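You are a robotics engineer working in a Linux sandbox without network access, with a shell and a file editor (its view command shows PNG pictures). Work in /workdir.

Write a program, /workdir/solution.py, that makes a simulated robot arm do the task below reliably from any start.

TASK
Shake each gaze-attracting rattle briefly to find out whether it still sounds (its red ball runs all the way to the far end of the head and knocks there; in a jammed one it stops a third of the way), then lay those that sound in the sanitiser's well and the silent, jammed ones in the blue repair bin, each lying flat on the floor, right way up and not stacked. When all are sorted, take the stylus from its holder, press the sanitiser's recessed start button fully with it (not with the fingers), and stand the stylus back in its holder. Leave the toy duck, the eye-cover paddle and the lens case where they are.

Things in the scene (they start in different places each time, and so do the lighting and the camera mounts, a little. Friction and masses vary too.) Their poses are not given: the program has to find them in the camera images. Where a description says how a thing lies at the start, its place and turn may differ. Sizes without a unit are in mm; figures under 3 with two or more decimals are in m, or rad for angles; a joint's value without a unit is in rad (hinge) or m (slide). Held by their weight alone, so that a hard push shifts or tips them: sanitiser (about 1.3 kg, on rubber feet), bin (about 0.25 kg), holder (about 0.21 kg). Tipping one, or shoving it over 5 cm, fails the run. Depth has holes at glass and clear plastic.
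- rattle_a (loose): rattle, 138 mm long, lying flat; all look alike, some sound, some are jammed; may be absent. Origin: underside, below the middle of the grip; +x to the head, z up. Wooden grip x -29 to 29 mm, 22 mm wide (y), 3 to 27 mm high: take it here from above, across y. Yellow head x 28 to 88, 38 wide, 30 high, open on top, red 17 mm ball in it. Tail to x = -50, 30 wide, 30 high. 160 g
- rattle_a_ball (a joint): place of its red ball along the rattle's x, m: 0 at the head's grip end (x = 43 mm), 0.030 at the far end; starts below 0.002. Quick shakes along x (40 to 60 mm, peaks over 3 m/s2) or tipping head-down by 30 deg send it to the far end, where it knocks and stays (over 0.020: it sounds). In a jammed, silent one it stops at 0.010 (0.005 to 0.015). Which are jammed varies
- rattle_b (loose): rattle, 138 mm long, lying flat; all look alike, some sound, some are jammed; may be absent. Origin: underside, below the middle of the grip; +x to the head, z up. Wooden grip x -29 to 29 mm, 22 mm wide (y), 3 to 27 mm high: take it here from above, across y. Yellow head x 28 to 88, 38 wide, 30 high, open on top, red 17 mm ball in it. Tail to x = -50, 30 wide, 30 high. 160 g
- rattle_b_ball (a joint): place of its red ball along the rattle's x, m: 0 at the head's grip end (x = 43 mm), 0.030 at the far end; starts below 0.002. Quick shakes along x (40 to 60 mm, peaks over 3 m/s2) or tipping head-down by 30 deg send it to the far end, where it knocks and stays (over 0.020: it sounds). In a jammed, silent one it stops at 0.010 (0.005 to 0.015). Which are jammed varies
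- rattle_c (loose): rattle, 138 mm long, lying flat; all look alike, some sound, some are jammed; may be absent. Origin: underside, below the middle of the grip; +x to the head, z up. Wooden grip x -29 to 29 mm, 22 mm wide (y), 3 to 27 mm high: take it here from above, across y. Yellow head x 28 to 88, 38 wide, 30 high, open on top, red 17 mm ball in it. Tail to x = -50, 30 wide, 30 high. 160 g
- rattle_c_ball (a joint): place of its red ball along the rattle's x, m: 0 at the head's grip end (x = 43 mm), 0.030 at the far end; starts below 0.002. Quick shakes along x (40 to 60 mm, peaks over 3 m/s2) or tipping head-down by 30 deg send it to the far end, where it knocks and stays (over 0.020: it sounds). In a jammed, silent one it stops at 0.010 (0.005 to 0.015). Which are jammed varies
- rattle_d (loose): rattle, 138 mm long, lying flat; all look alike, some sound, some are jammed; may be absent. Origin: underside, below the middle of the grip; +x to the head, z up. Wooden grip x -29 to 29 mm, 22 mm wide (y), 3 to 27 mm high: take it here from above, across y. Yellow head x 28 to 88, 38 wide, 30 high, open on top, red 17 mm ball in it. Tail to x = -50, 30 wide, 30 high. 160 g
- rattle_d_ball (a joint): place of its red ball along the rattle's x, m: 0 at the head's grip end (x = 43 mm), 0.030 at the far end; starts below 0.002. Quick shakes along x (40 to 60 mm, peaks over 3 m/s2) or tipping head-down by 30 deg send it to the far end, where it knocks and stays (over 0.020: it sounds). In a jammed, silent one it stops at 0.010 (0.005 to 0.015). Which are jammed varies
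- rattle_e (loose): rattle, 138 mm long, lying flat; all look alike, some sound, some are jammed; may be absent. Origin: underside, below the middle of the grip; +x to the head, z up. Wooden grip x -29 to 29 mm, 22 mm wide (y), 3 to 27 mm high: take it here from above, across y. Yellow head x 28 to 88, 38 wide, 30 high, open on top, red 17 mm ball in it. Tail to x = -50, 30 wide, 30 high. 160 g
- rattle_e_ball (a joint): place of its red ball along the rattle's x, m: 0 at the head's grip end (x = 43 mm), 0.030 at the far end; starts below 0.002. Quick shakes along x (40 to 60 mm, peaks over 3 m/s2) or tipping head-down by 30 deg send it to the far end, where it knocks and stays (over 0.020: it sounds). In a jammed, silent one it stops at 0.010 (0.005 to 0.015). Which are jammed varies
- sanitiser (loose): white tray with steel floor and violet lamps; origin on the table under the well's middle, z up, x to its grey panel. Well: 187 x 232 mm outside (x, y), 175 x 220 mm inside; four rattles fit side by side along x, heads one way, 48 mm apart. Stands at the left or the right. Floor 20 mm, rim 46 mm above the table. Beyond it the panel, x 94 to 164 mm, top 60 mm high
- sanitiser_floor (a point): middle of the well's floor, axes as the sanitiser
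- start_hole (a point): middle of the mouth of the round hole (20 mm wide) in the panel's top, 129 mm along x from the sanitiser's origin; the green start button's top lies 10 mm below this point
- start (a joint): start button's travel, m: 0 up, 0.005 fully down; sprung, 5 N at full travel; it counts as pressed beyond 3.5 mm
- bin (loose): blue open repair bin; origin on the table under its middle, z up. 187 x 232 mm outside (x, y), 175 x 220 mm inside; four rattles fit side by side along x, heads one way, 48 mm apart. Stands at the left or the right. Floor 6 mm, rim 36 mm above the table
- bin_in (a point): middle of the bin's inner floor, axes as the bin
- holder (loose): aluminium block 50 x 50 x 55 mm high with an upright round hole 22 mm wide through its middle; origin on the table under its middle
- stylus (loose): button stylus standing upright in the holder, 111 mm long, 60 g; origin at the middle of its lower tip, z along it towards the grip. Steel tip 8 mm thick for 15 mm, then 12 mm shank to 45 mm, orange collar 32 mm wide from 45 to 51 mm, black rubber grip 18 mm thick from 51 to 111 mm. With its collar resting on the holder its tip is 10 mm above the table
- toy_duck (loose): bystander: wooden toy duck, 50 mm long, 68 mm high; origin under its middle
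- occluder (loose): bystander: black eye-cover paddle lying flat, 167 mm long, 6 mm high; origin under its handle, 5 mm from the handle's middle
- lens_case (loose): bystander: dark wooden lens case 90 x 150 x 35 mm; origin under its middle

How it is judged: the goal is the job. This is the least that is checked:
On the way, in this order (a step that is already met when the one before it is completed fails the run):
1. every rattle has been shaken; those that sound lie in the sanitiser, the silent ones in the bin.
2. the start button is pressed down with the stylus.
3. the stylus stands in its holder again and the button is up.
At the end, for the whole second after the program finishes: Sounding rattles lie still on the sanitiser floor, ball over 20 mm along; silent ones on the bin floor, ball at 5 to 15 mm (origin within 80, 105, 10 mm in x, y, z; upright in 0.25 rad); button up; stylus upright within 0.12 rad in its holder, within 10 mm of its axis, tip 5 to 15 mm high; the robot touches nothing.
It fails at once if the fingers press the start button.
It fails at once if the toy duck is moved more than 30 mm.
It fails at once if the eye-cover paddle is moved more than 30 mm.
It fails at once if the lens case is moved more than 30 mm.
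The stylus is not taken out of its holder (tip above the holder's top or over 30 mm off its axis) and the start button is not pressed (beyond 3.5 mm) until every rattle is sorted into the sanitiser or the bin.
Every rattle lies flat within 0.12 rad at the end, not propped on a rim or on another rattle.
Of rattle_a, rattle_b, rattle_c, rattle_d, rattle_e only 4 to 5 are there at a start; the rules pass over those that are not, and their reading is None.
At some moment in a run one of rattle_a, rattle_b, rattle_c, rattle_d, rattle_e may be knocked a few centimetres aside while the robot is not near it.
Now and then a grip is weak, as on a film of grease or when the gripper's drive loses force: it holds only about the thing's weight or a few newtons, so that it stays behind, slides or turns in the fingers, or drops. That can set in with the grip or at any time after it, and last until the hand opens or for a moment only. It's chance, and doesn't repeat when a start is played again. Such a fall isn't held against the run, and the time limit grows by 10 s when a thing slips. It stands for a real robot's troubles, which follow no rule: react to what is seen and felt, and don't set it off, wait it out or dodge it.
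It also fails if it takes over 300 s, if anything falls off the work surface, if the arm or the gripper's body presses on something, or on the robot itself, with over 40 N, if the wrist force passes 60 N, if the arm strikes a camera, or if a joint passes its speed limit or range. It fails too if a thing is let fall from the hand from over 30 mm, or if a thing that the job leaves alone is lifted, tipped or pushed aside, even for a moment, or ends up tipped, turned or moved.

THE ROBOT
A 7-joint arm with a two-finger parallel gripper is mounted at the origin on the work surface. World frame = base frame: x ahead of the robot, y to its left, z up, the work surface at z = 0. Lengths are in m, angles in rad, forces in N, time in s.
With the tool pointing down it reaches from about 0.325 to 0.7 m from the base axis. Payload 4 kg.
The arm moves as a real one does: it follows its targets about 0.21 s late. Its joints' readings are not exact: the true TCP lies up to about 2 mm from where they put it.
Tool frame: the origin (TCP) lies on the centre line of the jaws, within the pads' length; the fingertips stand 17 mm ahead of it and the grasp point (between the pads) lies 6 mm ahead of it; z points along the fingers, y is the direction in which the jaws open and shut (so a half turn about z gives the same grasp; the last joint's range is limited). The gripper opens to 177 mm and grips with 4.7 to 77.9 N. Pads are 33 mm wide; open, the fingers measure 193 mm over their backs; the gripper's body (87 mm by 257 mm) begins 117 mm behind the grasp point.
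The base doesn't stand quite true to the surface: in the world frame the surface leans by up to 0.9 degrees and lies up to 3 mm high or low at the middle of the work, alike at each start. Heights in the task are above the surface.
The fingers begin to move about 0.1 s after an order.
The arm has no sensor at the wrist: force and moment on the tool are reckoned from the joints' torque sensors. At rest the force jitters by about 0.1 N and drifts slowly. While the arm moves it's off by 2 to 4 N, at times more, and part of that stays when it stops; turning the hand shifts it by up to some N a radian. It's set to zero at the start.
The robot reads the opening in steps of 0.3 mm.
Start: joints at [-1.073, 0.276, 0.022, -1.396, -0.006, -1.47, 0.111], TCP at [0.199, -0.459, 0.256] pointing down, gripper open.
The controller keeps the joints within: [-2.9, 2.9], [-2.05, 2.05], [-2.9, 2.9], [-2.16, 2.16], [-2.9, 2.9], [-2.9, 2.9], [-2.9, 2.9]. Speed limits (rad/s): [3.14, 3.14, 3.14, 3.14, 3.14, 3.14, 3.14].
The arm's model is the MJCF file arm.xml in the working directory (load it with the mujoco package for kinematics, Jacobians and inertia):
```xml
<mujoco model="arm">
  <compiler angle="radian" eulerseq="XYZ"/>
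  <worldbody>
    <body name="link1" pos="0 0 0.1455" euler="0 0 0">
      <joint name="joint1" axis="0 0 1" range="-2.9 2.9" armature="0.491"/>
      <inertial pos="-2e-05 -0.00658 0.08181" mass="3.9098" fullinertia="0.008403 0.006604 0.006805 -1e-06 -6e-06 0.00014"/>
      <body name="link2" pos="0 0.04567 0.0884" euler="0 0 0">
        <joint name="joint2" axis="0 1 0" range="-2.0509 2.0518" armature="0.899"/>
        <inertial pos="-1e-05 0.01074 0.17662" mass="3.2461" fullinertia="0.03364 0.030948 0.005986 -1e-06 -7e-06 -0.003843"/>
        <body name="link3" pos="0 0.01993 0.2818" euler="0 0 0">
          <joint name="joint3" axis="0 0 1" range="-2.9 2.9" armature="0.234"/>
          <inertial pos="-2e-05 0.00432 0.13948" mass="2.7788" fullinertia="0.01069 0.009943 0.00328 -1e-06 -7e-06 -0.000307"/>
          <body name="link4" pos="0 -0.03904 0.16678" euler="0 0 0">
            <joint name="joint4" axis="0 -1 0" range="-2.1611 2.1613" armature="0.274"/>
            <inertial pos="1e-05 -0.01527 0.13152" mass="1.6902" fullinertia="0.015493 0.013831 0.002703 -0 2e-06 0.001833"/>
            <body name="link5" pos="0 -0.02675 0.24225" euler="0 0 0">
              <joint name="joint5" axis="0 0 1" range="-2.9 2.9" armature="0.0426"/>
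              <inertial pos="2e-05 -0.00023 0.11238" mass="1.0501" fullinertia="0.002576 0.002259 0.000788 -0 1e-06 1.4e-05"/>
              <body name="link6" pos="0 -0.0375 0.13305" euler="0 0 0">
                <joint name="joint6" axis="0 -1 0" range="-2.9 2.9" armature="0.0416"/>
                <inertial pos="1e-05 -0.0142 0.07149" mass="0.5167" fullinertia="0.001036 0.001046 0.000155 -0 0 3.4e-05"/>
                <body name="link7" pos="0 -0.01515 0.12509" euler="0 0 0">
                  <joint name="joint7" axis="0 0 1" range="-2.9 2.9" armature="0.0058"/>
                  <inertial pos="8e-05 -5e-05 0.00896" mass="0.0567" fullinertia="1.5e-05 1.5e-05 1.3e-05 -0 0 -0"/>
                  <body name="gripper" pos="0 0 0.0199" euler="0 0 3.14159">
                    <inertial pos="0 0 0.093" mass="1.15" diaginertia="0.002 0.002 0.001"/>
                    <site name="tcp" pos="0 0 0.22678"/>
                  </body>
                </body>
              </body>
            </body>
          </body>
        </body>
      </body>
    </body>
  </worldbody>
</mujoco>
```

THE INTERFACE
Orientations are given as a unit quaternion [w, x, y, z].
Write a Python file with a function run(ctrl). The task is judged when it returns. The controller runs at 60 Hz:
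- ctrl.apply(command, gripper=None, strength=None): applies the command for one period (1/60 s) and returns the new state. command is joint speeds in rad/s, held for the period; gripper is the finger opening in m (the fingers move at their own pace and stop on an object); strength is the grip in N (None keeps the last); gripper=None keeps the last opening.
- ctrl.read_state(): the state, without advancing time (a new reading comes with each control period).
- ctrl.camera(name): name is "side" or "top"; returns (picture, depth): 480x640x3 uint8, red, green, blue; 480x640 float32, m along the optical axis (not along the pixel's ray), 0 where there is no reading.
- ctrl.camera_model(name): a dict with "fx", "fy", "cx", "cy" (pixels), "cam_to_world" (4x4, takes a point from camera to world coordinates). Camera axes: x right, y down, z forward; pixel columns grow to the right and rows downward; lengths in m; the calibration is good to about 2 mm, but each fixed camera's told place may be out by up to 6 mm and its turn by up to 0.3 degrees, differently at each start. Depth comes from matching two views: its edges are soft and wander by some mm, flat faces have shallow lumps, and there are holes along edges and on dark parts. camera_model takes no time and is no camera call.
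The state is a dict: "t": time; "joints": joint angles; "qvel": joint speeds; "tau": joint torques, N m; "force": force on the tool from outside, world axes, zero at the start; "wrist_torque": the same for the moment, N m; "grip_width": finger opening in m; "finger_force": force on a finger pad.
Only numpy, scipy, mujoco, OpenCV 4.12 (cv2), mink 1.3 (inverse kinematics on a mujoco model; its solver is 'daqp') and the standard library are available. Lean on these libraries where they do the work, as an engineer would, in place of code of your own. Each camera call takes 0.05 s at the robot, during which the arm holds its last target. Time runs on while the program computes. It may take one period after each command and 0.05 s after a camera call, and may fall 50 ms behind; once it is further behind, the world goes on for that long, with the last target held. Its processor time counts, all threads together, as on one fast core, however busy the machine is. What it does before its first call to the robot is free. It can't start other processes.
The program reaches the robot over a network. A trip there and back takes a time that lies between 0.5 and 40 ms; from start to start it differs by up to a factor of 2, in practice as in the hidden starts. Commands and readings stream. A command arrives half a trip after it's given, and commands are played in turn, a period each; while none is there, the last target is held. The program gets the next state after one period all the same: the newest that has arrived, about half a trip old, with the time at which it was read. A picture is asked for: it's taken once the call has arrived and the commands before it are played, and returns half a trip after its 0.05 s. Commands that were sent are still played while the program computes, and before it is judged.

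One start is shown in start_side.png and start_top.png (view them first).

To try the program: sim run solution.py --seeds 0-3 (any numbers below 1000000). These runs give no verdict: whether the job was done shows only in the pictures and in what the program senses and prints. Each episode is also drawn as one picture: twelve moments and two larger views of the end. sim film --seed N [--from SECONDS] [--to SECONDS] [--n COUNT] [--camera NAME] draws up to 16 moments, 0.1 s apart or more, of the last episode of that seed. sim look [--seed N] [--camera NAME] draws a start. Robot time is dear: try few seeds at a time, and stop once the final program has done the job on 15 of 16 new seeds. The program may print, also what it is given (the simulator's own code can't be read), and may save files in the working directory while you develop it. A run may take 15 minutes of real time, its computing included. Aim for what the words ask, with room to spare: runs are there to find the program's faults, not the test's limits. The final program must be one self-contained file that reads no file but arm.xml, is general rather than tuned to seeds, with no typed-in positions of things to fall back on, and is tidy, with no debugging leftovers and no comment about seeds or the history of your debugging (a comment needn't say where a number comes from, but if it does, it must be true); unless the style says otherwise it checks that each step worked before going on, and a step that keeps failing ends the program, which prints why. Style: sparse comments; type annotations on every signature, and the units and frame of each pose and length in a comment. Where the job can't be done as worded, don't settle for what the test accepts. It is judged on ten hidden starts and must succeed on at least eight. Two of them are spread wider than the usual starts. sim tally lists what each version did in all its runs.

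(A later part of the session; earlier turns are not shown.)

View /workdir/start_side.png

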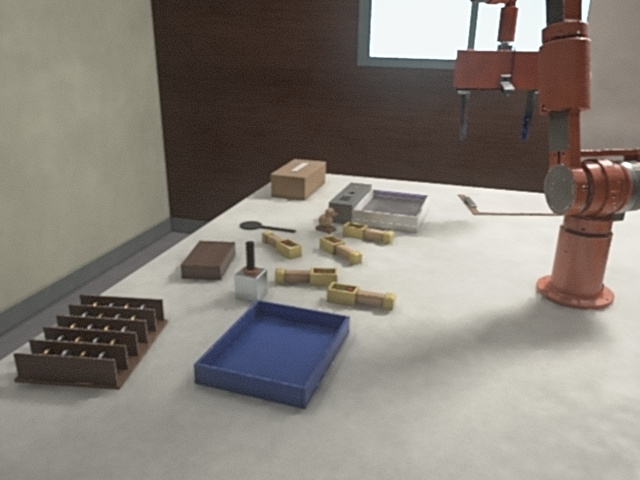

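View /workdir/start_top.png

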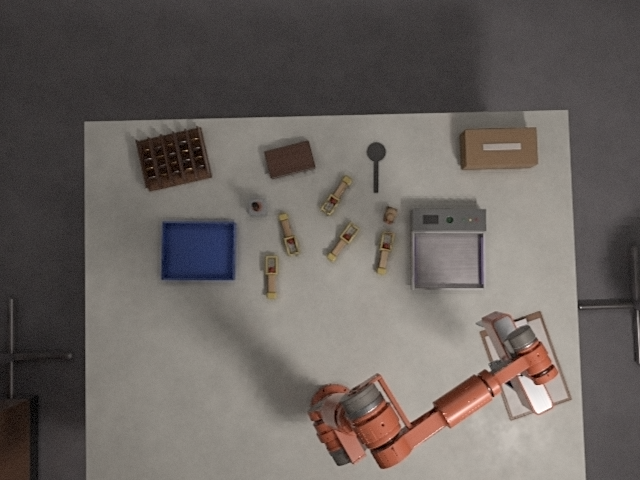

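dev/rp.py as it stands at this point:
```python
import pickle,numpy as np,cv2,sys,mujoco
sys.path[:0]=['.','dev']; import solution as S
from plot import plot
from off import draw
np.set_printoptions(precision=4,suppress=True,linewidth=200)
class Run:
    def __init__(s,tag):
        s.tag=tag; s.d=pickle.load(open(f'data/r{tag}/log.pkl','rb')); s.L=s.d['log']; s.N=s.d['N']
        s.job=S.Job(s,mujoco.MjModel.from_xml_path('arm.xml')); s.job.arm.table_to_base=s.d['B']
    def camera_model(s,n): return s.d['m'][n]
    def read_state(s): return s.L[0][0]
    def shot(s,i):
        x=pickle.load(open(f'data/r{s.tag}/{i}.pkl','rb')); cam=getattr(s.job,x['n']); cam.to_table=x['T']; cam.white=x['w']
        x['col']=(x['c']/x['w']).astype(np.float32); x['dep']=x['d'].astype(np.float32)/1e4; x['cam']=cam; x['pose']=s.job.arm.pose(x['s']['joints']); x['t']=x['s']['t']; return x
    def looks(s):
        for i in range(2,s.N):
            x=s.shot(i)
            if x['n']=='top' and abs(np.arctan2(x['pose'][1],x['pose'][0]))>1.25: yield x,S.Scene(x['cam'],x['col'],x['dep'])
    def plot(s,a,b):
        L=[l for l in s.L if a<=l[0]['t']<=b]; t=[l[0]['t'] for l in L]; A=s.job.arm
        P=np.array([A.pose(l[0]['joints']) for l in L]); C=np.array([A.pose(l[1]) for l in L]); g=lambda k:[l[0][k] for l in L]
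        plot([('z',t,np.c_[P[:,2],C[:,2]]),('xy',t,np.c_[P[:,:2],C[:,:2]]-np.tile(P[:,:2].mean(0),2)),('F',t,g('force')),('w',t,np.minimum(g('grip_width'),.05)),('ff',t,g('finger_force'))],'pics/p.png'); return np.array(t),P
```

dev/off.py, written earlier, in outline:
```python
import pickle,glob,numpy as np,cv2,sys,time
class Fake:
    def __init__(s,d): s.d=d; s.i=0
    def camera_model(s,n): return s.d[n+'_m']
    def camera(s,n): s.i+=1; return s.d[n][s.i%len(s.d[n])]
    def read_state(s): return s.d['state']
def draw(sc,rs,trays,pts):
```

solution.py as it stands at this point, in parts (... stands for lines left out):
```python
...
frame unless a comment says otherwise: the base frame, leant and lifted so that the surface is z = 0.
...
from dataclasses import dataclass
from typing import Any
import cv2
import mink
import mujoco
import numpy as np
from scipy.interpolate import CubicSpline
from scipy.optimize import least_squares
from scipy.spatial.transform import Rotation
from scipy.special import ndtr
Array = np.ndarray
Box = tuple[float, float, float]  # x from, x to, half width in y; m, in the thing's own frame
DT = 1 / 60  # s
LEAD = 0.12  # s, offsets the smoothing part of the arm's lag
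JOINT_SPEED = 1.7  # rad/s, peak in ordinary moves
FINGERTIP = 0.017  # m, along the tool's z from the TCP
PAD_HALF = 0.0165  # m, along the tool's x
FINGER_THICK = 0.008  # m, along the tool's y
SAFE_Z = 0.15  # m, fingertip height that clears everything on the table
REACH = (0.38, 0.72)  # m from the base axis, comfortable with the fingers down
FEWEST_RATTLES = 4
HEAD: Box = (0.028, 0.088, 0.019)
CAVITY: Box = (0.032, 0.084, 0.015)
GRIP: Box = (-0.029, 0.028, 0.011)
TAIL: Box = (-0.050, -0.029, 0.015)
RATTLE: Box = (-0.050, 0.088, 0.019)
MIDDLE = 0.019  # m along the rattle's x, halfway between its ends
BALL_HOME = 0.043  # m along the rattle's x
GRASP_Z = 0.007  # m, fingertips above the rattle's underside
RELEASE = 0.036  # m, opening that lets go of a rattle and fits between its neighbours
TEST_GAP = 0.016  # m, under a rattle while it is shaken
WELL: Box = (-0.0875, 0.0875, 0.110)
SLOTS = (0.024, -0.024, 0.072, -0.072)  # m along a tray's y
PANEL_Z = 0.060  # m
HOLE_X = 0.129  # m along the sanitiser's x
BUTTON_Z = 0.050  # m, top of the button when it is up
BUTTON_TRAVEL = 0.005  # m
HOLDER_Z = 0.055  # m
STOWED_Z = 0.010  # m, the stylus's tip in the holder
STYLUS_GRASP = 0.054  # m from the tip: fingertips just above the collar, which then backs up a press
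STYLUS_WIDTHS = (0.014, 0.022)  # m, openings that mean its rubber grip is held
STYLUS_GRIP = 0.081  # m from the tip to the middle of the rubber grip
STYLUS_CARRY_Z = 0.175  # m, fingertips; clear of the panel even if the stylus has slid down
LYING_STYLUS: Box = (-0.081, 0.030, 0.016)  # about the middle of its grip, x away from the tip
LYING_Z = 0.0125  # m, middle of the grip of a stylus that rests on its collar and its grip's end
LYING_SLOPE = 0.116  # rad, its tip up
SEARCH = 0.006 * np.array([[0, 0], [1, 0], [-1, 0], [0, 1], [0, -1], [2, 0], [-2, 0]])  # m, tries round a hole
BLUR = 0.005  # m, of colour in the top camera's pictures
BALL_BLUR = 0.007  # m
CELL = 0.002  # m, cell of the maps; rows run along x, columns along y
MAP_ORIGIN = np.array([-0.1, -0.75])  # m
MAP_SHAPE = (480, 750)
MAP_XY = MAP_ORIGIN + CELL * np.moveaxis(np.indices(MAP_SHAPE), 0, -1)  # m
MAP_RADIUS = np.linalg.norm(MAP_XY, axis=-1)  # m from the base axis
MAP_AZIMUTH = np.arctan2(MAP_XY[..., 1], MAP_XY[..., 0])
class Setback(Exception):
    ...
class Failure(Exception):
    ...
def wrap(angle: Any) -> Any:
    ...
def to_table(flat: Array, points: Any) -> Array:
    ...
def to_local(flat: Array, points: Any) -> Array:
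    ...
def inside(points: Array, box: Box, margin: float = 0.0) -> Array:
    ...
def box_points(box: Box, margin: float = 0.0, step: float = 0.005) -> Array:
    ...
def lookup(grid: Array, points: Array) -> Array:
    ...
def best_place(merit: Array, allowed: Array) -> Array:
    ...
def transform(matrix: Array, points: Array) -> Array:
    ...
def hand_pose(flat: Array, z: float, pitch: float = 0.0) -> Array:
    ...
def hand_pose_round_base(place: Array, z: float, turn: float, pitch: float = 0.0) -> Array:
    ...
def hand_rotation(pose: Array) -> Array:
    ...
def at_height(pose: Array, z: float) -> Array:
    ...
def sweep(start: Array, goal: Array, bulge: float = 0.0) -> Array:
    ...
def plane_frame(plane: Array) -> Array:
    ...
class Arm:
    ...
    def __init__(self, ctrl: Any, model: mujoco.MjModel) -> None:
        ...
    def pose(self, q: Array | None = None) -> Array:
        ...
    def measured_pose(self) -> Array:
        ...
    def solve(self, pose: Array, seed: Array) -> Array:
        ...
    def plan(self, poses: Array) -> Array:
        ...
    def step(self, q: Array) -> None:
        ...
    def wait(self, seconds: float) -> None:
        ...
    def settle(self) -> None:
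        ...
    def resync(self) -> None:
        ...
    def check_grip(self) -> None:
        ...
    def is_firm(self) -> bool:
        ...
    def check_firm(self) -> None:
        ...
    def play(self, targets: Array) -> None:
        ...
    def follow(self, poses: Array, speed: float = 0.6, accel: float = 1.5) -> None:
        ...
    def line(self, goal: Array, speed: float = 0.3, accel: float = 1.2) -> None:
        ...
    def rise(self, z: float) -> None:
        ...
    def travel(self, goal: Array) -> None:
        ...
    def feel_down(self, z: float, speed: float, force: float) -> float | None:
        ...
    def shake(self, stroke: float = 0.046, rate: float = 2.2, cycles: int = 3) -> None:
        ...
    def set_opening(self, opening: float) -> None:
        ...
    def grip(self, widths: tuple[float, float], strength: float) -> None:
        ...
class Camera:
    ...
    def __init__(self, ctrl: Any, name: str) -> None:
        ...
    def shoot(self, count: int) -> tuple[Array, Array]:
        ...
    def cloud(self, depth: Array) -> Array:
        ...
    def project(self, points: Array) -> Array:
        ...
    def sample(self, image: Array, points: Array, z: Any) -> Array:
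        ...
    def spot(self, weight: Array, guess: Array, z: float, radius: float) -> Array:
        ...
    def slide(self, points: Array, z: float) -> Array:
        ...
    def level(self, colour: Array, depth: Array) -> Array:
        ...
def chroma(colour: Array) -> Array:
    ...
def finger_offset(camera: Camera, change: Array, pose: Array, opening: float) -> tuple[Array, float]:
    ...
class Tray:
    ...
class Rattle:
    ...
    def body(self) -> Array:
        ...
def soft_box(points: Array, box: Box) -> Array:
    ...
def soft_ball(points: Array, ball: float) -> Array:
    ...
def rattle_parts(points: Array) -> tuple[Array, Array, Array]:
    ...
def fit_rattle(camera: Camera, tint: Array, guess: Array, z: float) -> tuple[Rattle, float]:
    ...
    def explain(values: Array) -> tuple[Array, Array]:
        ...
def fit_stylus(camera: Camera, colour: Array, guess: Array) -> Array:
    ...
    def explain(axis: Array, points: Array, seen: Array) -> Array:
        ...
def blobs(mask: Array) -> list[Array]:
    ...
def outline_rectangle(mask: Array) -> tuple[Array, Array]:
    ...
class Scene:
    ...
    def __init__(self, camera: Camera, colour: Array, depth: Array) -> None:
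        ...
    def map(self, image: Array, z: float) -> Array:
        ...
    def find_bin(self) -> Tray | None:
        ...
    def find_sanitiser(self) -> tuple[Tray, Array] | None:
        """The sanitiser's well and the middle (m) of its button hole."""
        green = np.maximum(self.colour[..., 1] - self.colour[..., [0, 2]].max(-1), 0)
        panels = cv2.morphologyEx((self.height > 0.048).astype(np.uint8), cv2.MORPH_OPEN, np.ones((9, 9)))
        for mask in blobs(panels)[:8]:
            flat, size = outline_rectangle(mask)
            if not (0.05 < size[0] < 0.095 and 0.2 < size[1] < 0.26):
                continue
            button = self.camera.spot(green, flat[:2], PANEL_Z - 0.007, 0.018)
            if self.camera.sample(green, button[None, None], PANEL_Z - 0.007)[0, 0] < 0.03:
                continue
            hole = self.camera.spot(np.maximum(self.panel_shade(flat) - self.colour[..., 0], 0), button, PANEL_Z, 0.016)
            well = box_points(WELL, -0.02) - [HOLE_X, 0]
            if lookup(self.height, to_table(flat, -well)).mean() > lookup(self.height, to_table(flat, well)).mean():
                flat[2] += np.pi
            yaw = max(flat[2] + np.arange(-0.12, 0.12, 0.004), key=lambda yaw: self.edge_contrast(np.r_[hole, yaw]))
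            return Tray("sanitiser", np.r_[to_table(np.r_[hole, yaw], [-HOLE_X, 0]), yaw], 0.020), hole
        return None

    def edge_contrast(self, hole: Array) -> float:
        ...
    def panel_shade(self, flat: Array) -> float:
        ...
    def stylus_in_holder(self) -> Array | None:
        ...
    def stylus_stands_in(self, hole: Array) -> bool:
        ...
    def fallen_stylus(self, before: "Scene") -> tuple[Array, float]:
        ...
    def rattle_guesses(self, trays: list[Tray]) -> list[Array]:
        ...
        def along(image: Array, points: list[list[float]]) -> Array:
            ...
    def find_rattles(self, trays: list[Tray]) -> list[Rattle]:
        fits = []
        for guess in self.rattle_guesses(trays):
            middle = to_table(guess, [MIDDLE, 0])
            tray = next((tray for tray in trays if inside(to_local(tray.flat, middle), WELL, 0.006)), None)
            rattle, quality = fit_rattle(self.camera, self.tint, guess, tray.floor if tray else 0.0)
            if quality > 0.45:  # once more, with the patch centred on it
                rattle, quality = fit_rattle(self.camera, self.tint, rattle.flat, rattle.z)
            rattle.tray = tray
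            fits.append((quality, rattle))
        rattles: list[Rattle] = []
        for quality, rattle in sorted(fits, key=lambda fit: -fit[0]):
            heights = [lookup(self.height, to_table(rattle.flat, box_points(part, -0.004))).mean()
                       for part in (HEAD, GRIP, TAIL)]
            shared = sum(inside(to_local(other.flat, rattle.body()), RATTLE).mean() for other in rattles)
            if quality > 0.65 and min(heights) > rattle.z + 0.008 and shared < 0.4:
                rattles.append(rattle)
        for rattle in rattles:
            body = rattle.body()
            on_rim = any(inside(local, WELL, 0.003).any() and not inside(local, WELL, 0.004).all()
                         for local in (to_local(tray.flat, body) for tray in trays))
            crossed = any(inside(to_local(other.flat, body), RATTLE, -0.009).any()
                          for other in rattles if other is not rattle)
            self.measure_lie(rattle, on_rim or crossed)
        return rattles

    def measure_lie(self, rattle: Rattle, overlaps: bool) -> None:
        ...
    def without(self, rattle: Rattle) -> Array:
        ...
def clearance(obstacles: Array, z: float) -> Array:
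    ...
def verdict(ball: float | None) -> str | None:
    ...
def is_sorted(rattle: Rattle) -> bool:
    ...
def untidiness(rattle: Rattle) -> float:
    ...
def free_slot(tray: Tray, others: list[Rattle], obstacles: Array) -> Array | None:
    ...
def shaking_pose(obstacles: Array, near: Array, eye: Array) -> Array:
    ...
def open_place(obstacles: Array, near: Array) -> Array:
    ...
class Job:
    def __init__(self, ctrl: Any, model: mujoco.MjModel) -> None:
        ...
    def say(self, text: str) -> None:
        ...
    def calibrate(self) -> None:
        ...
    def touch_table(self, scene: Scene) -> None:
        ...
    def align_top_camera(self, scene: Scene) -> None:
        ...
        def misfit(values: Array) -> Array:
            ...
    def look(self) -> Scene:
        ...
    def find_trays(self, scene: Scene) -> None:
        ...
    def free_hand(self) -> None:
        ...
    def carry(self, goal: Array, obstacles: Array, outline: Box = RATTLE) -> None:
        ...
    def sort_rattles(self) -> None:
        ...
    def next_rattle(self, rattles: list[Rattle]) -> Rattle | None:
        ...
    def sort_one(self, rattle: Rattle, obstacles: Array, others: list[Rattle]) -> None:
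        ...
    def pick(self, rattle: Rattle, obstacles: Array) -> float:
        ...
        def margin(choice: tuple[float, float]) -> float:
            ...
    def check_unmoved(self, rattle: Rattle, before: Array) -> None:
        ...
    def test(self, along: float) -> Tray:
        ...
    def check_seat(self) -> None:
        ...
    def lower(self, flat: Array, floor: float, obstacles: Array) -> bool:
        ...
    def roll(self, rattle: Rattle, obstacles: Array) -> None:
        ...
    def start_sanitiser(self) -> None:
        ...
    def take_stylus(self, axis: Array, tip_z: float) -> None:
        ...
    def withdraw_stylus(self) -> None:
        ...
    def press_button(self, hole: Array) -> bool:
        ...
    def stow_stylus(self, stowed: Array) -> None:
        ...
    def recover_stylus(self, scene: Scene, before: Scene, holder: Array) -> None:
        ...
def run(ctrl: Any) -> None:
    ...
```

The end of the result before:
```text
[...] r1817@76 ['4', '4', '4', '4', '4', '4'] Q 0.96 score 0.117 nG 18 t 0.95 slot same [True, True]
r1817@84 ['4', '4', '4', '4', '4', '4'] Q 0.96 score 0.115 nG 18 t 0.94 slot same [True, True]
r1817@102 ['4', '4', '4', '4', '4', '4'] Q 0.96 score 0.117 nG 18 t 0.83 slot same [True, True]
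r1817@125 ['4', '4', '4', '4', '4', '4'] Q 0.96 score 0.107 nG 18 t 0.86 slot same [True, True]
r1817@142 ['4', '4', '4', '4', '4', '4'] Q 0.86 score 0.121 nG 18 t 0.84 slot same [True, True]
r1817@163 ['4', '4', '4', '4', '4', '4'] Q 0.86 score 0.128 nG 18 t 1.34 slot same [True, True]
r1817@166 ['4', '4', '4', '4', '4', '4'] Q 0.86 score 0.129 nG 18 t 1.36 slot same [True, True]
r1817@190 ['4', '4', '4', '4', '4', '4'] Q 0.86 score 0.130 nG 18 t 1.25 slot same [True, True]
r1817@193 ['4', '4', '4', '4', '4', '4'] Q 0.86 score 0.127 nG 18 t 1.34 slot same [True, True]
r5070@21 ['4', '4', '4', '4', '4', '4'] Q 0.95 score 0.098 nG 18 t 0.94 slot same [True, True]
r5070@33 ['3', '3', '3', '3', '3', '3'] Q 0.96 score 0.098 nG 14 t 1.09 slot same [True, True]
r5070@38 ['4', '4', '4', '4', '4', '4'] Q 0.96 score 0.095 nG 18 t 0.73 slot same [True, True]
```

```bash
cd /workdir && cat > dev/t11.py <<'E'
from rp import *
from off import Fake
import glob,inspect,textwrap
SC=[]
for f in sorted(glob.glob('data/cap*')):
    j=S.Job(Fake(pickle.load(open(f,'rb'))),mujoco.MjModel.from_xml_path('arm.xml')); c,D=j.top.shoot(4); j.top.level(c,D); SC.append((f[5:11],j,j.top.to_table,c/j.top.white,D))
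for f in glob.glob('data/r*'):
    r=Run(f[6:])
    for x,sc in r.looks(): SC.append((f[5:]+'@%d'%x['t'],r.job,x['T'],x['col'],x['dep']))
ref={}
for name,j,T,c,D in SC:
  for g in([1,1,1],[1.04,1,.94],[1,1.03,1],[.96,1,1.06],[.7]*3):
    j.top.to_table=T; sc=S.Scene(j.top,(c*g).astype(np.float32),D); b=sc.find_bin(); s=sc.find_sanitiser()
    for k,t in(('bin',b),('san',s and s[0])):
        key=(name.split('@')[0],k)
        if t is None: print(name,g,k,'missing'); continue
        ref.setdefault(key,t.flat); d=t.flat-ref[key]
        if not (np.abs(d)<[.003,.003,.025]).all(): print(name,g,k,d)
E
python dev/t11.py
```

```text
cap19_ [1, 1.03, 1] san [ 0.5902 -0.9447  3.2686]
cap8_7 [1, 1.03, 1] san [ 0.6348 -0.8485  3.1051]
cap9_7 [0.96, 1, 1.06] san missing
r4847@59 [0.96, 1, 1.06] bin [ 0.0031  0.0016 -0.0067]
r4847@73 [0.96, 1, 1.06] bin [ 0.0031  0.0017 -0.0055]
r4847@89 [0.96, 1, 1.06] bin [ 0.003   0.0016 -0.0066]
r4847@99 [0.96, 1, 1.06] bin [ 0.0031  0.0018 -0.006 ]
r4847@119 [0.96, 1, 1.06] bin [ 0.0031  0.0018 -0.0061]
r4847@138 [0.96, 1, 1.06] bin [ 0.0031  0.0019 -0.0057]
r4847@141 [0.96, 1, 1.06] bin [ 0.003   0.0017 -0.0062]
r4847@158 [1, 1, 1] san missing
r4847@158 [1.04, 1, 0.94] san missing
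r4847@158 [1, 1.03, 1] san missing
r4847@158 [0.96, 1, 1.06] bin [ 0.0031  0.0019 -0.0046]
r4847@158 [0.96, 1, 1.06] san missing
r4847@158 [0.7, 0.7, 0.7] san missing
r4847@175 [0.96, 1, 1.06] bin [ 0.0031  0.0017 -0.0063]
r4847@193 [0.96, 1, 1.06] bin [ 0.003   0.0017 -0.0067]
r4847@196 [0.96, 1, 1.06] bin [ 0.0031  0.0018 -0.0058]
r4528@43 [1, 1.03, 1] san [ 0.5402 -0.9677  3.1573]
r4528@61 [1, 1.03, 1] san [ 0.5401 -0.9718  3.1564]
r4528@80 [1, 1, 1] bin [-0.004  -0.0004  0.0076]
r4528@80 [1.04, 1, 0.94] bin missing
r4528@80 [1, 1.03, 1] bin [-0.004  -0.0004  0.0076]
r4528@80 [1, 1.03, 1] san [ 0.5403 -0.9702  3.1521]
r4528@80 [0.96, 1, 1.06] bin [-0.0042 -0.0001  0.0125]
r4528@80 [0.7, 0.7, 0.7] bin missing
r4528@100 [1, 1, 1] bin [-0.0032 -0.0004  0.0118]
r4528@100 [1.04, 1, 0.94] bin [-0.0035 -0.0006  0.0116]
r4528@100 [1, 1.03, 1] bin [-0.0032 -0.0004  0.0118]
r4528@100 [0.96, 1, 1.06] bin [-0.0037 -0.0005  0.009 ]
r4528@100 [0.7, 0.7, 0.7] bin [-0.0032 -0.0004  0.0117]
r1817@44 [1, 1, 1] bin [ 0.0037 -0.0013 -0.0127]
r1817@44 [1.04, 1, 0.94] bin [ 0.0037 -0.0014 -0.0124]
r1817@44 [1, 1.03, 1] bin [ 0.0037 -0.0013 -0.0127]
r1817@44 [0.96, 1, 1.06] bin [ 0.0037 -0.0009 -0.0121]
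r1817@44 [0.7, 0.7, 0.7] bin [ 0.0037 -0.0013 -0.0127]
r1817@58 [1, 1, 1] bin [ 0.0041 -0.0014 -0.0128]
r1817@58 [1.04, 1, 0.94] bin [ 0.0042 -0.0015 -0.0126]
r1817@58 [1, 1.03, 1] bin [ 0.0041 -0.0014 -0.0128]
r1817@58 [0.96, 1, 1.06] bin [ 0.004  -0.0009 -0.0128]
r1817@58 [0.7, 0.7, 0.7] bin [ 0.0041 -0.0013 -0.013 ]
r1817@76 [1, 1, 1] bin [ 0.0041 -0.0013 -0.0136]
r1817@76 [1.04, 1, 0.94] bin [ 0.0039 -0.0013 -0.0126]
r1817@76 [1, 1.03, 1] bin [ 0.0041 -0.0013 -0.0136]
r1817@76 [0.96, 1, 1.06] bin [ 0.0039 -0.0009 -0.0123]
r1817@76 [0.7, 0.7, 0.7] bin [ 0.0041 -0.0013 -0.0135]
r1817@84 [1, 1, 1] bin [ 0.0041 -0.0013 -0.0131]
r1817@84 [1.04, 1, 0.94] bin [ 0.0041 -0.0015 -0.0116]
r1817@84 [1, 1.03, 1] bin [ 0.0041 -0.0013 -0.0131]
r1817@84 [0.96, 1, 1.06] bin [ 0.0041 -0.0009 -0.013 ]
r1817@84 [0.7, 0.7, 0.7] bin [ 0.0041 -0.0013 -0.013 ]
r1817@102 [1, 1, 1] bin [ 0.0042 -0.0013 -0.0132]
r1817@102 [1.04, 1, 0.94] bin [ 0.0041 -0.0016 -0.012 ]
r1817@102 [1, 1.03, 1] bin [ 0.0042 -0.0013 -0.0132]
r1817@102 [0.96, 1, 1.06] bin [ 0.004  -0.0009 -0.012 ]
r1817@102 [0.7, 0.7, 0.7] bin [ 0.0042 -0.0013 -0.0132]
r1817@125 [1, 1, 1] bin [ 0.0042 -0.0013 -0.0124]
r1817@125 [1.04, 1, 0.94] bin [ 0.0041 -0.0015 -0.0113]
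r1817@125 [1, 1.03, 1] bin [ 0.0042 -0.0013 -0.0124]
r1817@125 [0.96, 1, 1.06] bin [ 0.0041 -0.0009 -0.013 ]
r1817@125 [0.7, 0.7, 0.7] bin [ 0.0042 -0.0013 -0.0123]
r1817@142 [1, 1, 1] bin [ 0.004  -0.0012 -0.0134]
r1817@142 [1.04, 1, 0.94] bin [ 0.004  -0.0013 -0.0122]
r1817@142 [1, 1.03, 1] bin [ 0.004  -0.0012 -0.0134]
r1817@142 [0.96, 1, 1.06] bin [ 0.0039 -0.0008 -0.0119]
r1817@142 [0.7, 0.7, 0.7] bin [ 0.004  -0.0012 -0.0134]
r1817@163 [1, 1, 1] bin [ 0.0042 -0.0013 -0.0126]
r1817@163 [1.04, 1, 0.94] bin [ 0.0042 -0.0014 -0.0127]
r1817@163 [1, 1.03, 1] bin [ 0.0042 -0.0013 -0.0126]
r1817@163 [0.96, 1, 1.06] bin [ 0.0039 -0.0009 -0.0129]
r1817@163 [0.7, 0.7, 0.7] bin [ 0.0042 -0.0013 -0.0125]
r1817@166 [1, 1, 1] bin [ 0.004  -0.0012 -0.0135]
r1817@166 [1.04, 1, 0.94] bin [ 0.0039 -0.0013 -0.0127]
r1817@166 [1, 1.03, 1] bin [ 0.004  -0.0012 -0.0135]
r1817@166 [0.96, 1, 1.06] bin [ 0.0038 -0.0009 -0.0129]
r1817@166 [0.7, 0.7, 0.7] bin [ 0.004  -0.0012 -0.0135]
r1817@190 [1, 1, 1] bin [ 0.0039 -0.0012 -0.0135]
r1817@190 [1.04, 1, 0.94] bin [ 0.004  -0.0013 -0.0124]
r1817@190 [1, 1.03, 1] bin [ 0.0039 -0.0012 -0.0135]
r1817@190 [0.96, 1, 1.06] bin [ 0.0038 -0.0009 -0.0131]
r1817@190 [0.7, 0.7, 0.7] bin [ 0.0039 -0.0012 -0.0134]
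r1817@193 [1, 1, 1] bin [ 0.0041 -0.0012 -0.0134]
r1817@193 [1.04, 1, 0.94] bin [ 0.0041 -0.0015 -0.0117]
r1817@193 [1, 1.03, 1] bin [ 0.0041 -0.0012 -0.0134]
r1817@193 [0.96, 1, 1.06] bin [ 0.004  -0.0008 -0.0132]
r1817@193 [0.7, 0.7, 0.7] bin [ 0.0041 -0.0012 -0.0133]
```

```bash
cd /workdir && cat > dev/t12.py <<'E'
from rp import *
from off import Fake
import glob,inspect,textwrap
SC=[]
for f in sorted(glob.glob('data/cap*')):
    j=S.Job(Fake(pickle.load(open(f,'rb'))),mujoco.MjModel.from_xml_path('arm.xml')); c,D=j.top.shoot(4); j.top.level(c,D); SC.append((f[5:11],j,j.top.to_table,c/j.top.white,D))
for f in glob.glob('data/r*'):
    r=Run(f[6:])
    for x,sc in list(r.looks())[:3]: SC.append((f[5:]+'@%d'%x['t'],r.job,x['T'],x['col'],x['dep']))
for name,j,T,c,D in SC:
    j.top.to_table=T; self=S.Scene(j.top,c.astype(np.float32),D)
    green = np.maximum(self.colour[..., 1] - self.colour[..., [0, 2]].max(-1), 0)
    panels = cv2.morphologyEx((self.height > 0.048).astype(np.uint8), cv2.MORPH_OPEN, np.ones((9, 9)))
    for mask in S.blobs(panels)[:8]:
        flat,size=S.outline_rectangle(mask)
        if not (0.04 < size[0] < 0.12 and 0.17 < size[1] < 0.29): continue
        b=self.camera.spot(green, flat[:2], S.PANEL_Z - 0.007, 0.018)
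        col=self.camera.sample(self.colour,b[None,None],.053)[0,0]
        pan=np.median(self.map(self.colour,.06)[mask],0)
        print(f"{name:10s}",flat[:2].round(3),size.round(3),'h %.3f'%np.median(self.height[mask]),'off %.1f'%(1e3*np.linalg.norm(b-flat[:2])),'g %.3f'%(col[1]-max(col[0],col[2])),col.round(2),pan.round(2))
E
python dev/t12.py
```

```text
cap0_9     [ 0.815 -0.549] [0.086 0.229] h 0.080 off 0.0 g -0.122 [0.7  0.58 0.45] [0.72 0.59 0.46]
cap0_9     [0.529 0.421] [0.069 0.228] h 0.059 off 2.4 g 0.087 [0.45 0.56 0.48] [0.7  0.71 0.71]
cap10_     [ 0.813 -0.537] [0.09  0.228] h 0.080 off 0.0 g -0.131 [0.73 0.6  0.48] [0.73 0.59 0.46]
cap10_     [0.493 0.442] [0.067 0.23 ] h 0.060 off 1.7 g 0.104 [0.39 0.52 0.42] [0.61 0.62 0.63]
cap11_     [ 0.808 -0.544] [0.101 0.229] h 0.080 off 0.0 g -0.073 [0.86 0.79 0.7 ] [0.89 0.76 0.6 ]
cap11_     [0.555 0.436] [0.065 0.223] h 0.059 off 2.9 g 0.076 [0.22 0.32 0.24] [0.59 0.59 0.59]
cap12_     [ 0.81  -0.552] [0.096 0.228] h 0.082 off 0.0 g -0.099 [0.63 0.53 0.46] [0.72 0.58 0.47]
cap12_     [ 0.63  -0.302] [0.065 0.231] h 0.058 off 1.9 g 0.066 [0.29 0.4  0.33] [0.57 0.59 0.61]
cap13_     [ 0.812 -0.562] [0.092 0.234] h 0.079 off 0.0 g -0.100 [0.56 0.46 0.38] [0.58 0.46 0.38]
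cap13_     [0.522 0.379] [0.068 0.233] h 0.059 off 4.0 g 0.078 [0.37 0.47 0.4 ] [0.66 0.65 0.68]
cap14_     [ 0.809 -0.554] [0.098 0.228] h 0.079 off 0.0 g -0.075 [0.73 0.66 0.58] [0.79 0.68 0.55]
cap14_     [0.552 0.452] [0.071 0.232] h 0.060 off 0.6 g 0.075 [0.28 0.4  0.32] [0.6  0.61 0.65]
cap15_     [ 0.809 -0.563] [0.098 0.227] h 0.080 off 16.3 g 0.001 [1.07 1.08 1.08] [0.86 0.71 0.57]
cap15_     [ 0.492 -0.326] [0.068 0.228] h 0.059 off 1.5 g 0.069 [0.31 0.4  0.34] [0.56 0.57 0.59]
cap16_     [ 0.804 -0.548] [0.109 0.228] h 0.081 off 0.0 g -0.049 [1.2  1.15 1.1 ] [0.97 0.8  0.65]
cap16_     [ 0.469 -0.366] [0.069 0.224] h 0.058 off 1.1 g 0.085 [0.45 0.56 0.48] [0.78 0.8  0.8 ]
cap17_     [ 0.809 -0.56 ] [0.098 0.228] h 0.082 off 0.0 g -0.124 [0.86 0.74 0.64] [0.94 0.77 0.62]
cap17_     [0.468 0.38 ] [0.068 0.231] h 0.061 off 2.2 g 0.060 [0.24 0.33 0.27] [0.49 0.49 0.51]
cap18_     [ 0.813 -0.547] [0.089 0.226] h 0.079 off 0.0 g -0.111 [0.66 0.54 0.45] [0.73 0.59 0.47]
cap18_     [0.62  0.364] [0.07  0.222] h 0.060 off 1.9 g 0.063 [0.34 0.43 0.37] [0.59 0.61 0.61]
cap19_     [ 0.813 -0.54 ] [0.09  0.226] h 0.079 off 17.1 g 0.012 [1.12 1.15 1.13] [0.86 0.73 0.58]
cap19_     [0.509 0.405] [0.065 0.226] h 0.059 off 1.7 g 0.105 [0.31 0.46 0.35] [0.62 0.64 0.65]
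cap1_9     [ 0.808 -0.535] [0.1   0.226] h 0.078 off 0.0 g -0.087 [0.7  0.61 0.54] [0.73 0.58 0.46]
cap1_9     [ 0.503 -0.359] [0.066 0.228] h 0.059 off 0.9 g 0.064 [0.32 0.41 0.34] [0.53 0.54 0.55]
cap20_     [ 0.808 -0.557] [0.099 0.228] h 0.080 off 0.0 g -0.072 [0.69 0.61 0.54] [0.67 0.55 0.44]
cap20_     [ 0.545 -0.435] [0.068 0.229] h 0.061 off 1.7 g 0.063 [0.22 0.31 0.25] [0.52 0.53 0.56]
cap21_     [ 0.811 -0.551] [0.094 0.229] h 0.082 off 0.0 g -0.108 [0.74 0.63 0.52] [0.83 0.69 0.57]
cap21_     [ 0.488 -0.397] [0.065 0.225] h 0.061 off 2.2 g 0.094 [0.31 0.44 0.34] [0.55 0.55 0.57]
cap2_9     [ 0.811 -0.558] [0.094 0.232] h 0.080 off 0.0 g -0.095 [0.69 0.6  0.51] [0.74 0.62 0.51]
cap2_9     [ 0.495 -0.288] [0.066 0.225] h 0.059 off 1.5 g 0.078 [0.3  0.41 0.33] [0.63 0.63 0.66]
cap3_9     [ 0.812 -0.545] [0.092 0.227] h 0.080 off 0.0 g -0.131 [0.78 0.65 0.55] [0.83 0.66 0.54]
cap3_9     [0.526 0.351] [0.067 0.228] h 0.061 off 3.3 g 0.082 [0.4  0.52 0.44] [0.67 0.69 0.72]
cap4_2     [ 0.806 -0.553] [0.103 0.225] h 0.079 off 11.6 g 0.011 [0.82 0.83 0.82] [0.58 0.48 0.38]
cap4_2     [0.544 0.344] [0.069 0.227] h 0.061 off 3.1 g 0.083 [0.34 0.46 0.38] [0.55 0.57 0.59]
cap5_2     [ 0.809 -0.55 ] [0.098 0.227] h 0.081 off 0.0 g -0.096 [0.72 0.62 0.53] [0.75 0.62 0.49]
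cap5_2     [0.528 0.379] [0.063 0.23 ] h 0.059 off 5.2 g 0.094 [0.44 0.58 0.48] [0.67 0.68 0.69]
cap6_7     [ 0.812 -0.536] [0.092 0.228] h 0.080 off 0.0 g -0.109 [0.6  0.49 0.41] [0.66 0.52 0.42]
cap6_7     [ 0.535 -0.32 ] [0.067 0.225] h 0.060 off 2.4 g 0.061 [0.25 0.34 0.28] [0.5  0.49 0.51]
cap7_7     [ 0.811 -0.549] [0.093 0.232] h 0.081 off 0.0 g -0.111 [0.8  0.69 0.59] [0.88 0.74 0.61]
cap7_7     [ 0.56  -0.225] [0.07  0.224] h 0.059 off 2.7 g 0.082 [0.36 0.48 0.4 ] [0.66 0.67 0.7 ]
cap8_7     [ 0.815 -0.541] [0.085 0.227] h 0.081 off 20.7 g -0.001 [1.21 1.21 1.19] [0.94 0.8  0.66]
cap8_7     [0.468 0.289] [0.068 0.23 ] h 0.060 off 2.4 g 0.065 [0.37 0.45 0.39] [0.61 0.62 0.63]
cap9_7     [ 0.81  -0.562] [0.096 0.225] h 0.079 off 12.3 g -0.001 [1.04 1.04 1.03] [0.76 0.66 0.55]
cap9_7     [0.48  0.346] [0.069 0.226] h 0.060 off 4.6 g 0.053 [0.53 0.62 0.57] [0.71 0.71 0.75]
r4847@24   [ 0.81  -0.551] [0.095 0.23 ] h 0.080 off 0.0 g -0.090 [0.67 0.58 0.5 ] [0.74 0.62 0.5 ]
r4847@24   [ 0.494 -0.282] [0.066 0.224] h 0.059 off 1.3 g 0.085 [0.27 0.39 0.3 ] [0.62 0.62 0.66]
r4847@41   [ 0.811 -0.55 ] [0.094 0.23 ] h 0.081 off 0.0 g -0.090 [0.66 0.57 0.5 ] [0.73 0.61 0.5 ]
r4847@41   [ 0.494 -0.285] [0.067 0.227] h 0.060 off 1.7 g 0.080 [0.27 0.39 0.31] [0.62 0.62 0.66]
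r4847@59   [ 0.811 -0.549] [0.094 0.226] h 0.080 off 0.0 g -0.084 [0.66 0.58 0.5 ] [0.73 0.61 0.5 ]
r4847@59   [ 0.494 -0.284] [0.067 0.227] h 0.060 off 1.2 g 0.081 [0.27 0.38 0.3 ] [0.62 0.62 0.66]
r4528@22   [ 0.811 -0.549] [0.094 0.231] h 0.079 off 21.1 g 0.008 [1.08 1.09 1.05] [0.79 0.67 0.55]
r4528@22   [0.557 0.419] [0.067 0.226] h 0.060 off 4.7 g 0.069 [0.42 0.52 0.45] [0.65 0.65 0.68]
r4528@43   [ 0.811 -0.549] [0.094 0.228] h 0.078 off 16.1 g 0.001 [1.08 1.08 1.05] [0.79 0.67 0.55]
r4528@43   [0.557 0.417] [0.067 0.221] h 0.060 off 3.2 g 0.076 [0.43 0.53 0.46] [0.65 0.66 0.68]
r4528@61   [ 0.811 -0.549] [0.094 0.228] h 0.078 off 16.1 g 0.008 [1.07 1.08 1.04] [0.78 0.67 0.55]
r4528@61   [0.557 0.418] [0.068 0.225] h 0.061 off 3.9 g 0.076 [0.43 0.53 0.46] [0.64 0.64 0.67]
r1817@23   [ 0.81 -0.55] [0.096 0.229] h 0.080 off 20.0 g 0.003 [0.91 0.91 0.89] [0.72 0.59 0.46]
r1817@23   [0.52 0.42] [0.068 0.232] h 0.060 off 2.7 g 0.086 [0.45 0.56 0.48] [0.7  0.7  0.71]
r1817@44   [ 0.81  -0.548] [0.096 0.224] h 0.080 off 15.1 g -0.004 [0.91 0.9  0.88] [0.72 0.59 0.45]
r1817@44   [0.519 0.42 ] [0.07  0.229] h 0.060 off 3.0 g 0.089 [0.44 0.55 0.46] [0.7  0.7  0.71]
r1817@58   [ 0.81  -0.548] [0.097 0.225] h 0.080 off 22.8 g -0.004 [0.89 0.89 0.86] [0.71 0.58 0.45]
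r1817@58   [0.52 0.42] [0.069 0.226] h 0.059 off 2.6 g 0.088 [0.45 0.56 0.47] [0.7  0.7  0.71]
r5070@21   [ 0.81  -0.551] [0.095 0.229] h 0.081 off 21.3 g -0.010 [1.1  1.11 1.12] [0.82 0.7  0.56]
r5070@21   [0.495 0.349] [0.067 0.229] h 0.061 off 1.9 g 0.089 [0.4  0.53 0.44] [0.71 0.73 0.75]
r5070@33   [ 0.81  -0.551] [0.096 0.227] h 0.081 off 17.5 g 0.001 [1.09 1.11 1.11] [0.82 0.69 0.56]
r5070@33   [0.495 0.35 ] [0.065 0.228] h 0.061 off 2.0 g 0.088 [0.4  0.54 0.45] [0.7  0.73 0.75]
r5070@38   [ 0.81 -0.55] [0.095 0.223] h 0.080 off 18.2 g -0.003 [1.09 1.1  1.11] [0.82 0.7  0.56]
r5070@38   [0.496 0.348] [0.066 0.231] h 0.060 off 1.5 g 0.084 [0.39 0.52 0.44] [0.71 0.73 0.75]
```

```bash
cd /workdir && python - <<'E'
s=open('solution.py').read()
s=s.replace("""            if not (0.05 < size[0] < 0.095 and 0.2 < size[1] < 0.26):
""","""            top = np.median(self.height[mask])
            if not (0.05 < size[0] < 0.095 and 0.2 < size[1] < 0.26 and abs(top - PANEL_Z) < 0.01):
""")
s=s.replace("PANEL_Z - 0.007)[0, 0] < 0.03:","PANEL_Z - 0.007)[0, 0] < 0.02:")
open('solution.py','w').write(s)
E
python dev/t11.py | grep -v ' bin \['; python dev/t10.py
```

```text
cap9_7 [0.96, 1, 1.06] san missing
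r4847@158 [1, 1, 1] san missing
r4847@158 [1.04, 1, 0.94] san missing
r4847@158 [1, 1.03, 1] san missing
r4847@158 [0.96, 1, 1.06] san missing
r4847@158 [0.7, 0.7, 0.7] san missing
r4528@80 [1.04, 1, 0.94] bin missing
r4528@80 [0.7, 0.7, 0.7] bin missing
cap3_9[1, 1.03, 1] 0.44 [0.5484 0.0357 0.3965] None None 0.0016 0.4
r4847@59[1, 1, 1] 0.8 [0.3259 0.3288 0.5427] 0.008619204818875214 bin 0.0308 0.0
r4847@59[1, 1, 1] 0.75 [ 0.3175  0.4015 -0.3752] 0.008871546018052918 bin 0.0204 0.18
r4847@59[1.04, 1, 0.94] 0.77 [ 0.3177  0.4017 -0.3741] 0.00887092688087856 bin 0.0204 0.18
r4847@59[1, 1.03, 1] 0.73 [ 0.3177  0.4017 -0.371 ] 0.008503048224177221 bin 0.0205 0.18
r4847@158[1, 1, 1] 0.74 [ 0.3444 -0.3097  3.176 ] -0.004660867289656814 sanitiser 0.0104 0.0
r4847@158[1.04, 1, 0.94] 0.42 [ 0.346  -0.3063  0.1494] None sanitiser 0.0229 0.03
r4847@158[1, 1.03, 1] 0.32 [ 0.3425 -0.302   0.2931] None sanitiser 0.0188 0.18
r4528@100[1, 1.03, 1] 0.31 [ 0.4413 -0.4041 -0.0718] None bin -0.0045 0.38
r1817@44[1, 1.03, 1] 0.38 [ 0.5413 -0.2668 -0.5338] None bin -0.0055 0.39
```

```bash
cd /workdir && sed -i 's/if quality > 0.65 and min/if quality > 0.58 and min/' solution.py && awk 'length>120' solution.py; md5sum solution.py; sim run solution.py --seeds 300-305 2>&1 | tail -110
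```

```text
f896bc0eeb82c7bb5c1a96e2aac0de31  solution.py
seed 300: ran (135.67 s, 4.88 s of it while the program computed)
  peaks (forces smoothed over 0.04 s; joint_speed as a share of its limit): {'wrist_N': 20.99, 'joint_speed': 0.65}
  printed:
      21.1 s  top camera corrected by +0.4, +0.3 mm
      34.9 s  shaken: the ball is 10.5 mm along
      52.0 s  shaken: the ball is 11.6 mm along
      70.4 s  shaken: the ball is 31.4 mm along
      94.1 s  shaken: the ball is 9.6 mm along
     102.0 s  all 4 rattles lie sorted
     120.0 s  button pressed, hard stop -0.6 mm from where expected
     133.7 s  all 4 rattles lie sorted
     133.7 s  done: the rattles are sorted, the button was pressed and the stylus is back
seed 301: ran (158.22 s, 6.54 s of it while the program computed)
  peaks (forces smoothed over 0.04 s; joint_speed as a share of its limit): {'wrist_N': 19.84, 'joint_speed': 0.65}
  printed:
      21.6 s  top camera corrected by +0.7, +11.5 mm
      37.1 s  shaken: the ball is 10.4 mm along
      57.9 s  shaken: the ball is 30.6 mm along
      77.6 s  shaken: the ball is 30.9 mm along
      97.2 s  shaken: the ball is 30.6 mm along
     119.0 s  shaken: the ball is 9.7 mm along
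     127.2 s  all 5 rattles lie sorted
     143.4 s  button pressed, hard stop +3.9 mm from where expected
     156.0 s  all 5 rattles lie sorted
     156.0 s  done: the rattles are sorted, the button was pressed and the stylus is back
seed 302: ran (169.97 s, 6.69 s of it while the program computed)
  peaks (forces smoothed over 0.04 s; joint_speed as a share of its limit): {'wrist_N': 18.08, 'joint_speed': 0.7}
  printed:
      21.1 s  top camera corrected by -7.7, +3.8 mm
      35.5 s  shaken: the ball is 9.8 mm along
      54.4 s  shaken: the ball is 10.6 mm along
      74.4 s  shaken: the ball is 30.6 mm along
      94.2 s  shaken: the ball is 32.0 mm along
     115.4 s  shaken: the ball is 24.8 mm along
     115.4 s  setback: the grip is weak
     129.3 s  shaken: the ball is 30.2 mm along
     138.2 s  all 5 rattles lie sorted
     154.5 s  button pressed, hard stop +6.2 mm from where expected
     167.7 s  all 5 rattles lie sorted
     167.7 s  done: the rattles are sorted, the button was pressed and the stylus is back
seed 303: ran (134.96 s, 4.41 s of it while the program computed)
  peaks (forces smoothed over 0.04 s; joint_speed as a share of its limit): {'wrist_N': 23.19, 'joint_speed': 0.65}
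  printed:
      22.0 s  top camera corrected by -4.4, +0.9 mm
      35.3 s  shaken: the ball is 10.0 mm along
      53.3 s  shaken: the ball is 31.3 mm along
      74.5 s  shaken: the ball is 31.2 mm along
      93.9 s  shaken: the ball is 31.3 mm along
     102.8 s  all 4 rattles lie sorted
     119.3 s  button pressed, hard stop +0.7 mm from where expected
     132.8 s  all 4 rattles lie sorted
     132.8 s  done: the rattles are sorted, the button was pressed and the stylus is back
seed 304: ran (154.12 s, 4.66 s of it while the program computed)
  peaks (forces smoothed over 0.04 s; joint_speed as a share of its limit): {'wrist_N': 14.1, 'joint_speed': 0.64}
  printed:
      21.8 s  top camera corrected by -0.8, -6.6 mm
      34.8 s  shaken: the ball is 30.0 mm along
      52.4 s  shaken: the ball is 29.3 mm along
      72.8 s  shaken: the ball is 11.1 mm along
      92.1 s  shaken: the ball is 10.2 mm along
     112.9 s  shaken: the ball is 9.1 mm along
     121.7 s  all 5 rattles lie sorted
     138.7 s  button pressed, hard stop +1.5 mm from where expected
     152.1 s  all 5 rattles lie sorted
     152.1 s  done: the rattles are sorted, the button was pressed and the stylus is back
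seed 305: ran (166.27 s, 6.54 s of it while the program computed)
  peaks (forces smoothed over 0.04 s; joint_speed as a share of its limit): {'wrist_N': 34.66, 'joint_speed': 0.69}
  printed:
      21.1 s  top camera corrected by -1.6, -8.6 mm
      35.4 s  shaken: the ball is 10.9 mm along
      54.4 s  shaken: the ball is 10.4 mm along
      72.4 s  shaken: the ball is 12.6 mm along
      73.6 s  setback: the rattle has shifted in the fingers
      85.9 s  shaken: the ball is 13.1 mm along
     104.6 s  shaken: the ball is 31.0 mm along
     125.1 s  shaken: the ball is 30.0 mm along
     134.2 s  all 5 rattles lie sorted
     151.2 s  button pressed, hard stop +4.8 mm from where expected
     164.4 s  all 5 rattles lie sorted
     164.4 s  done: the rattles are sorted, the button was pressed and the stylus is back
seed 300 drawn, picture: /workdir/pics/film_60_300.png
seed 301 drawn, picture: /workdir/pics/film_60_301.png
seed 302 drawn, picture: /workdir/pics/film_60_302.png
seed 303 drawn, picture: /workdir/pics/film_60_303.png
seed 304 drawn, picture: /workdir/pics/film_60_304.png
seed 305 drawn, picture: /workdir/pics/film_60_305.png
6 run
```

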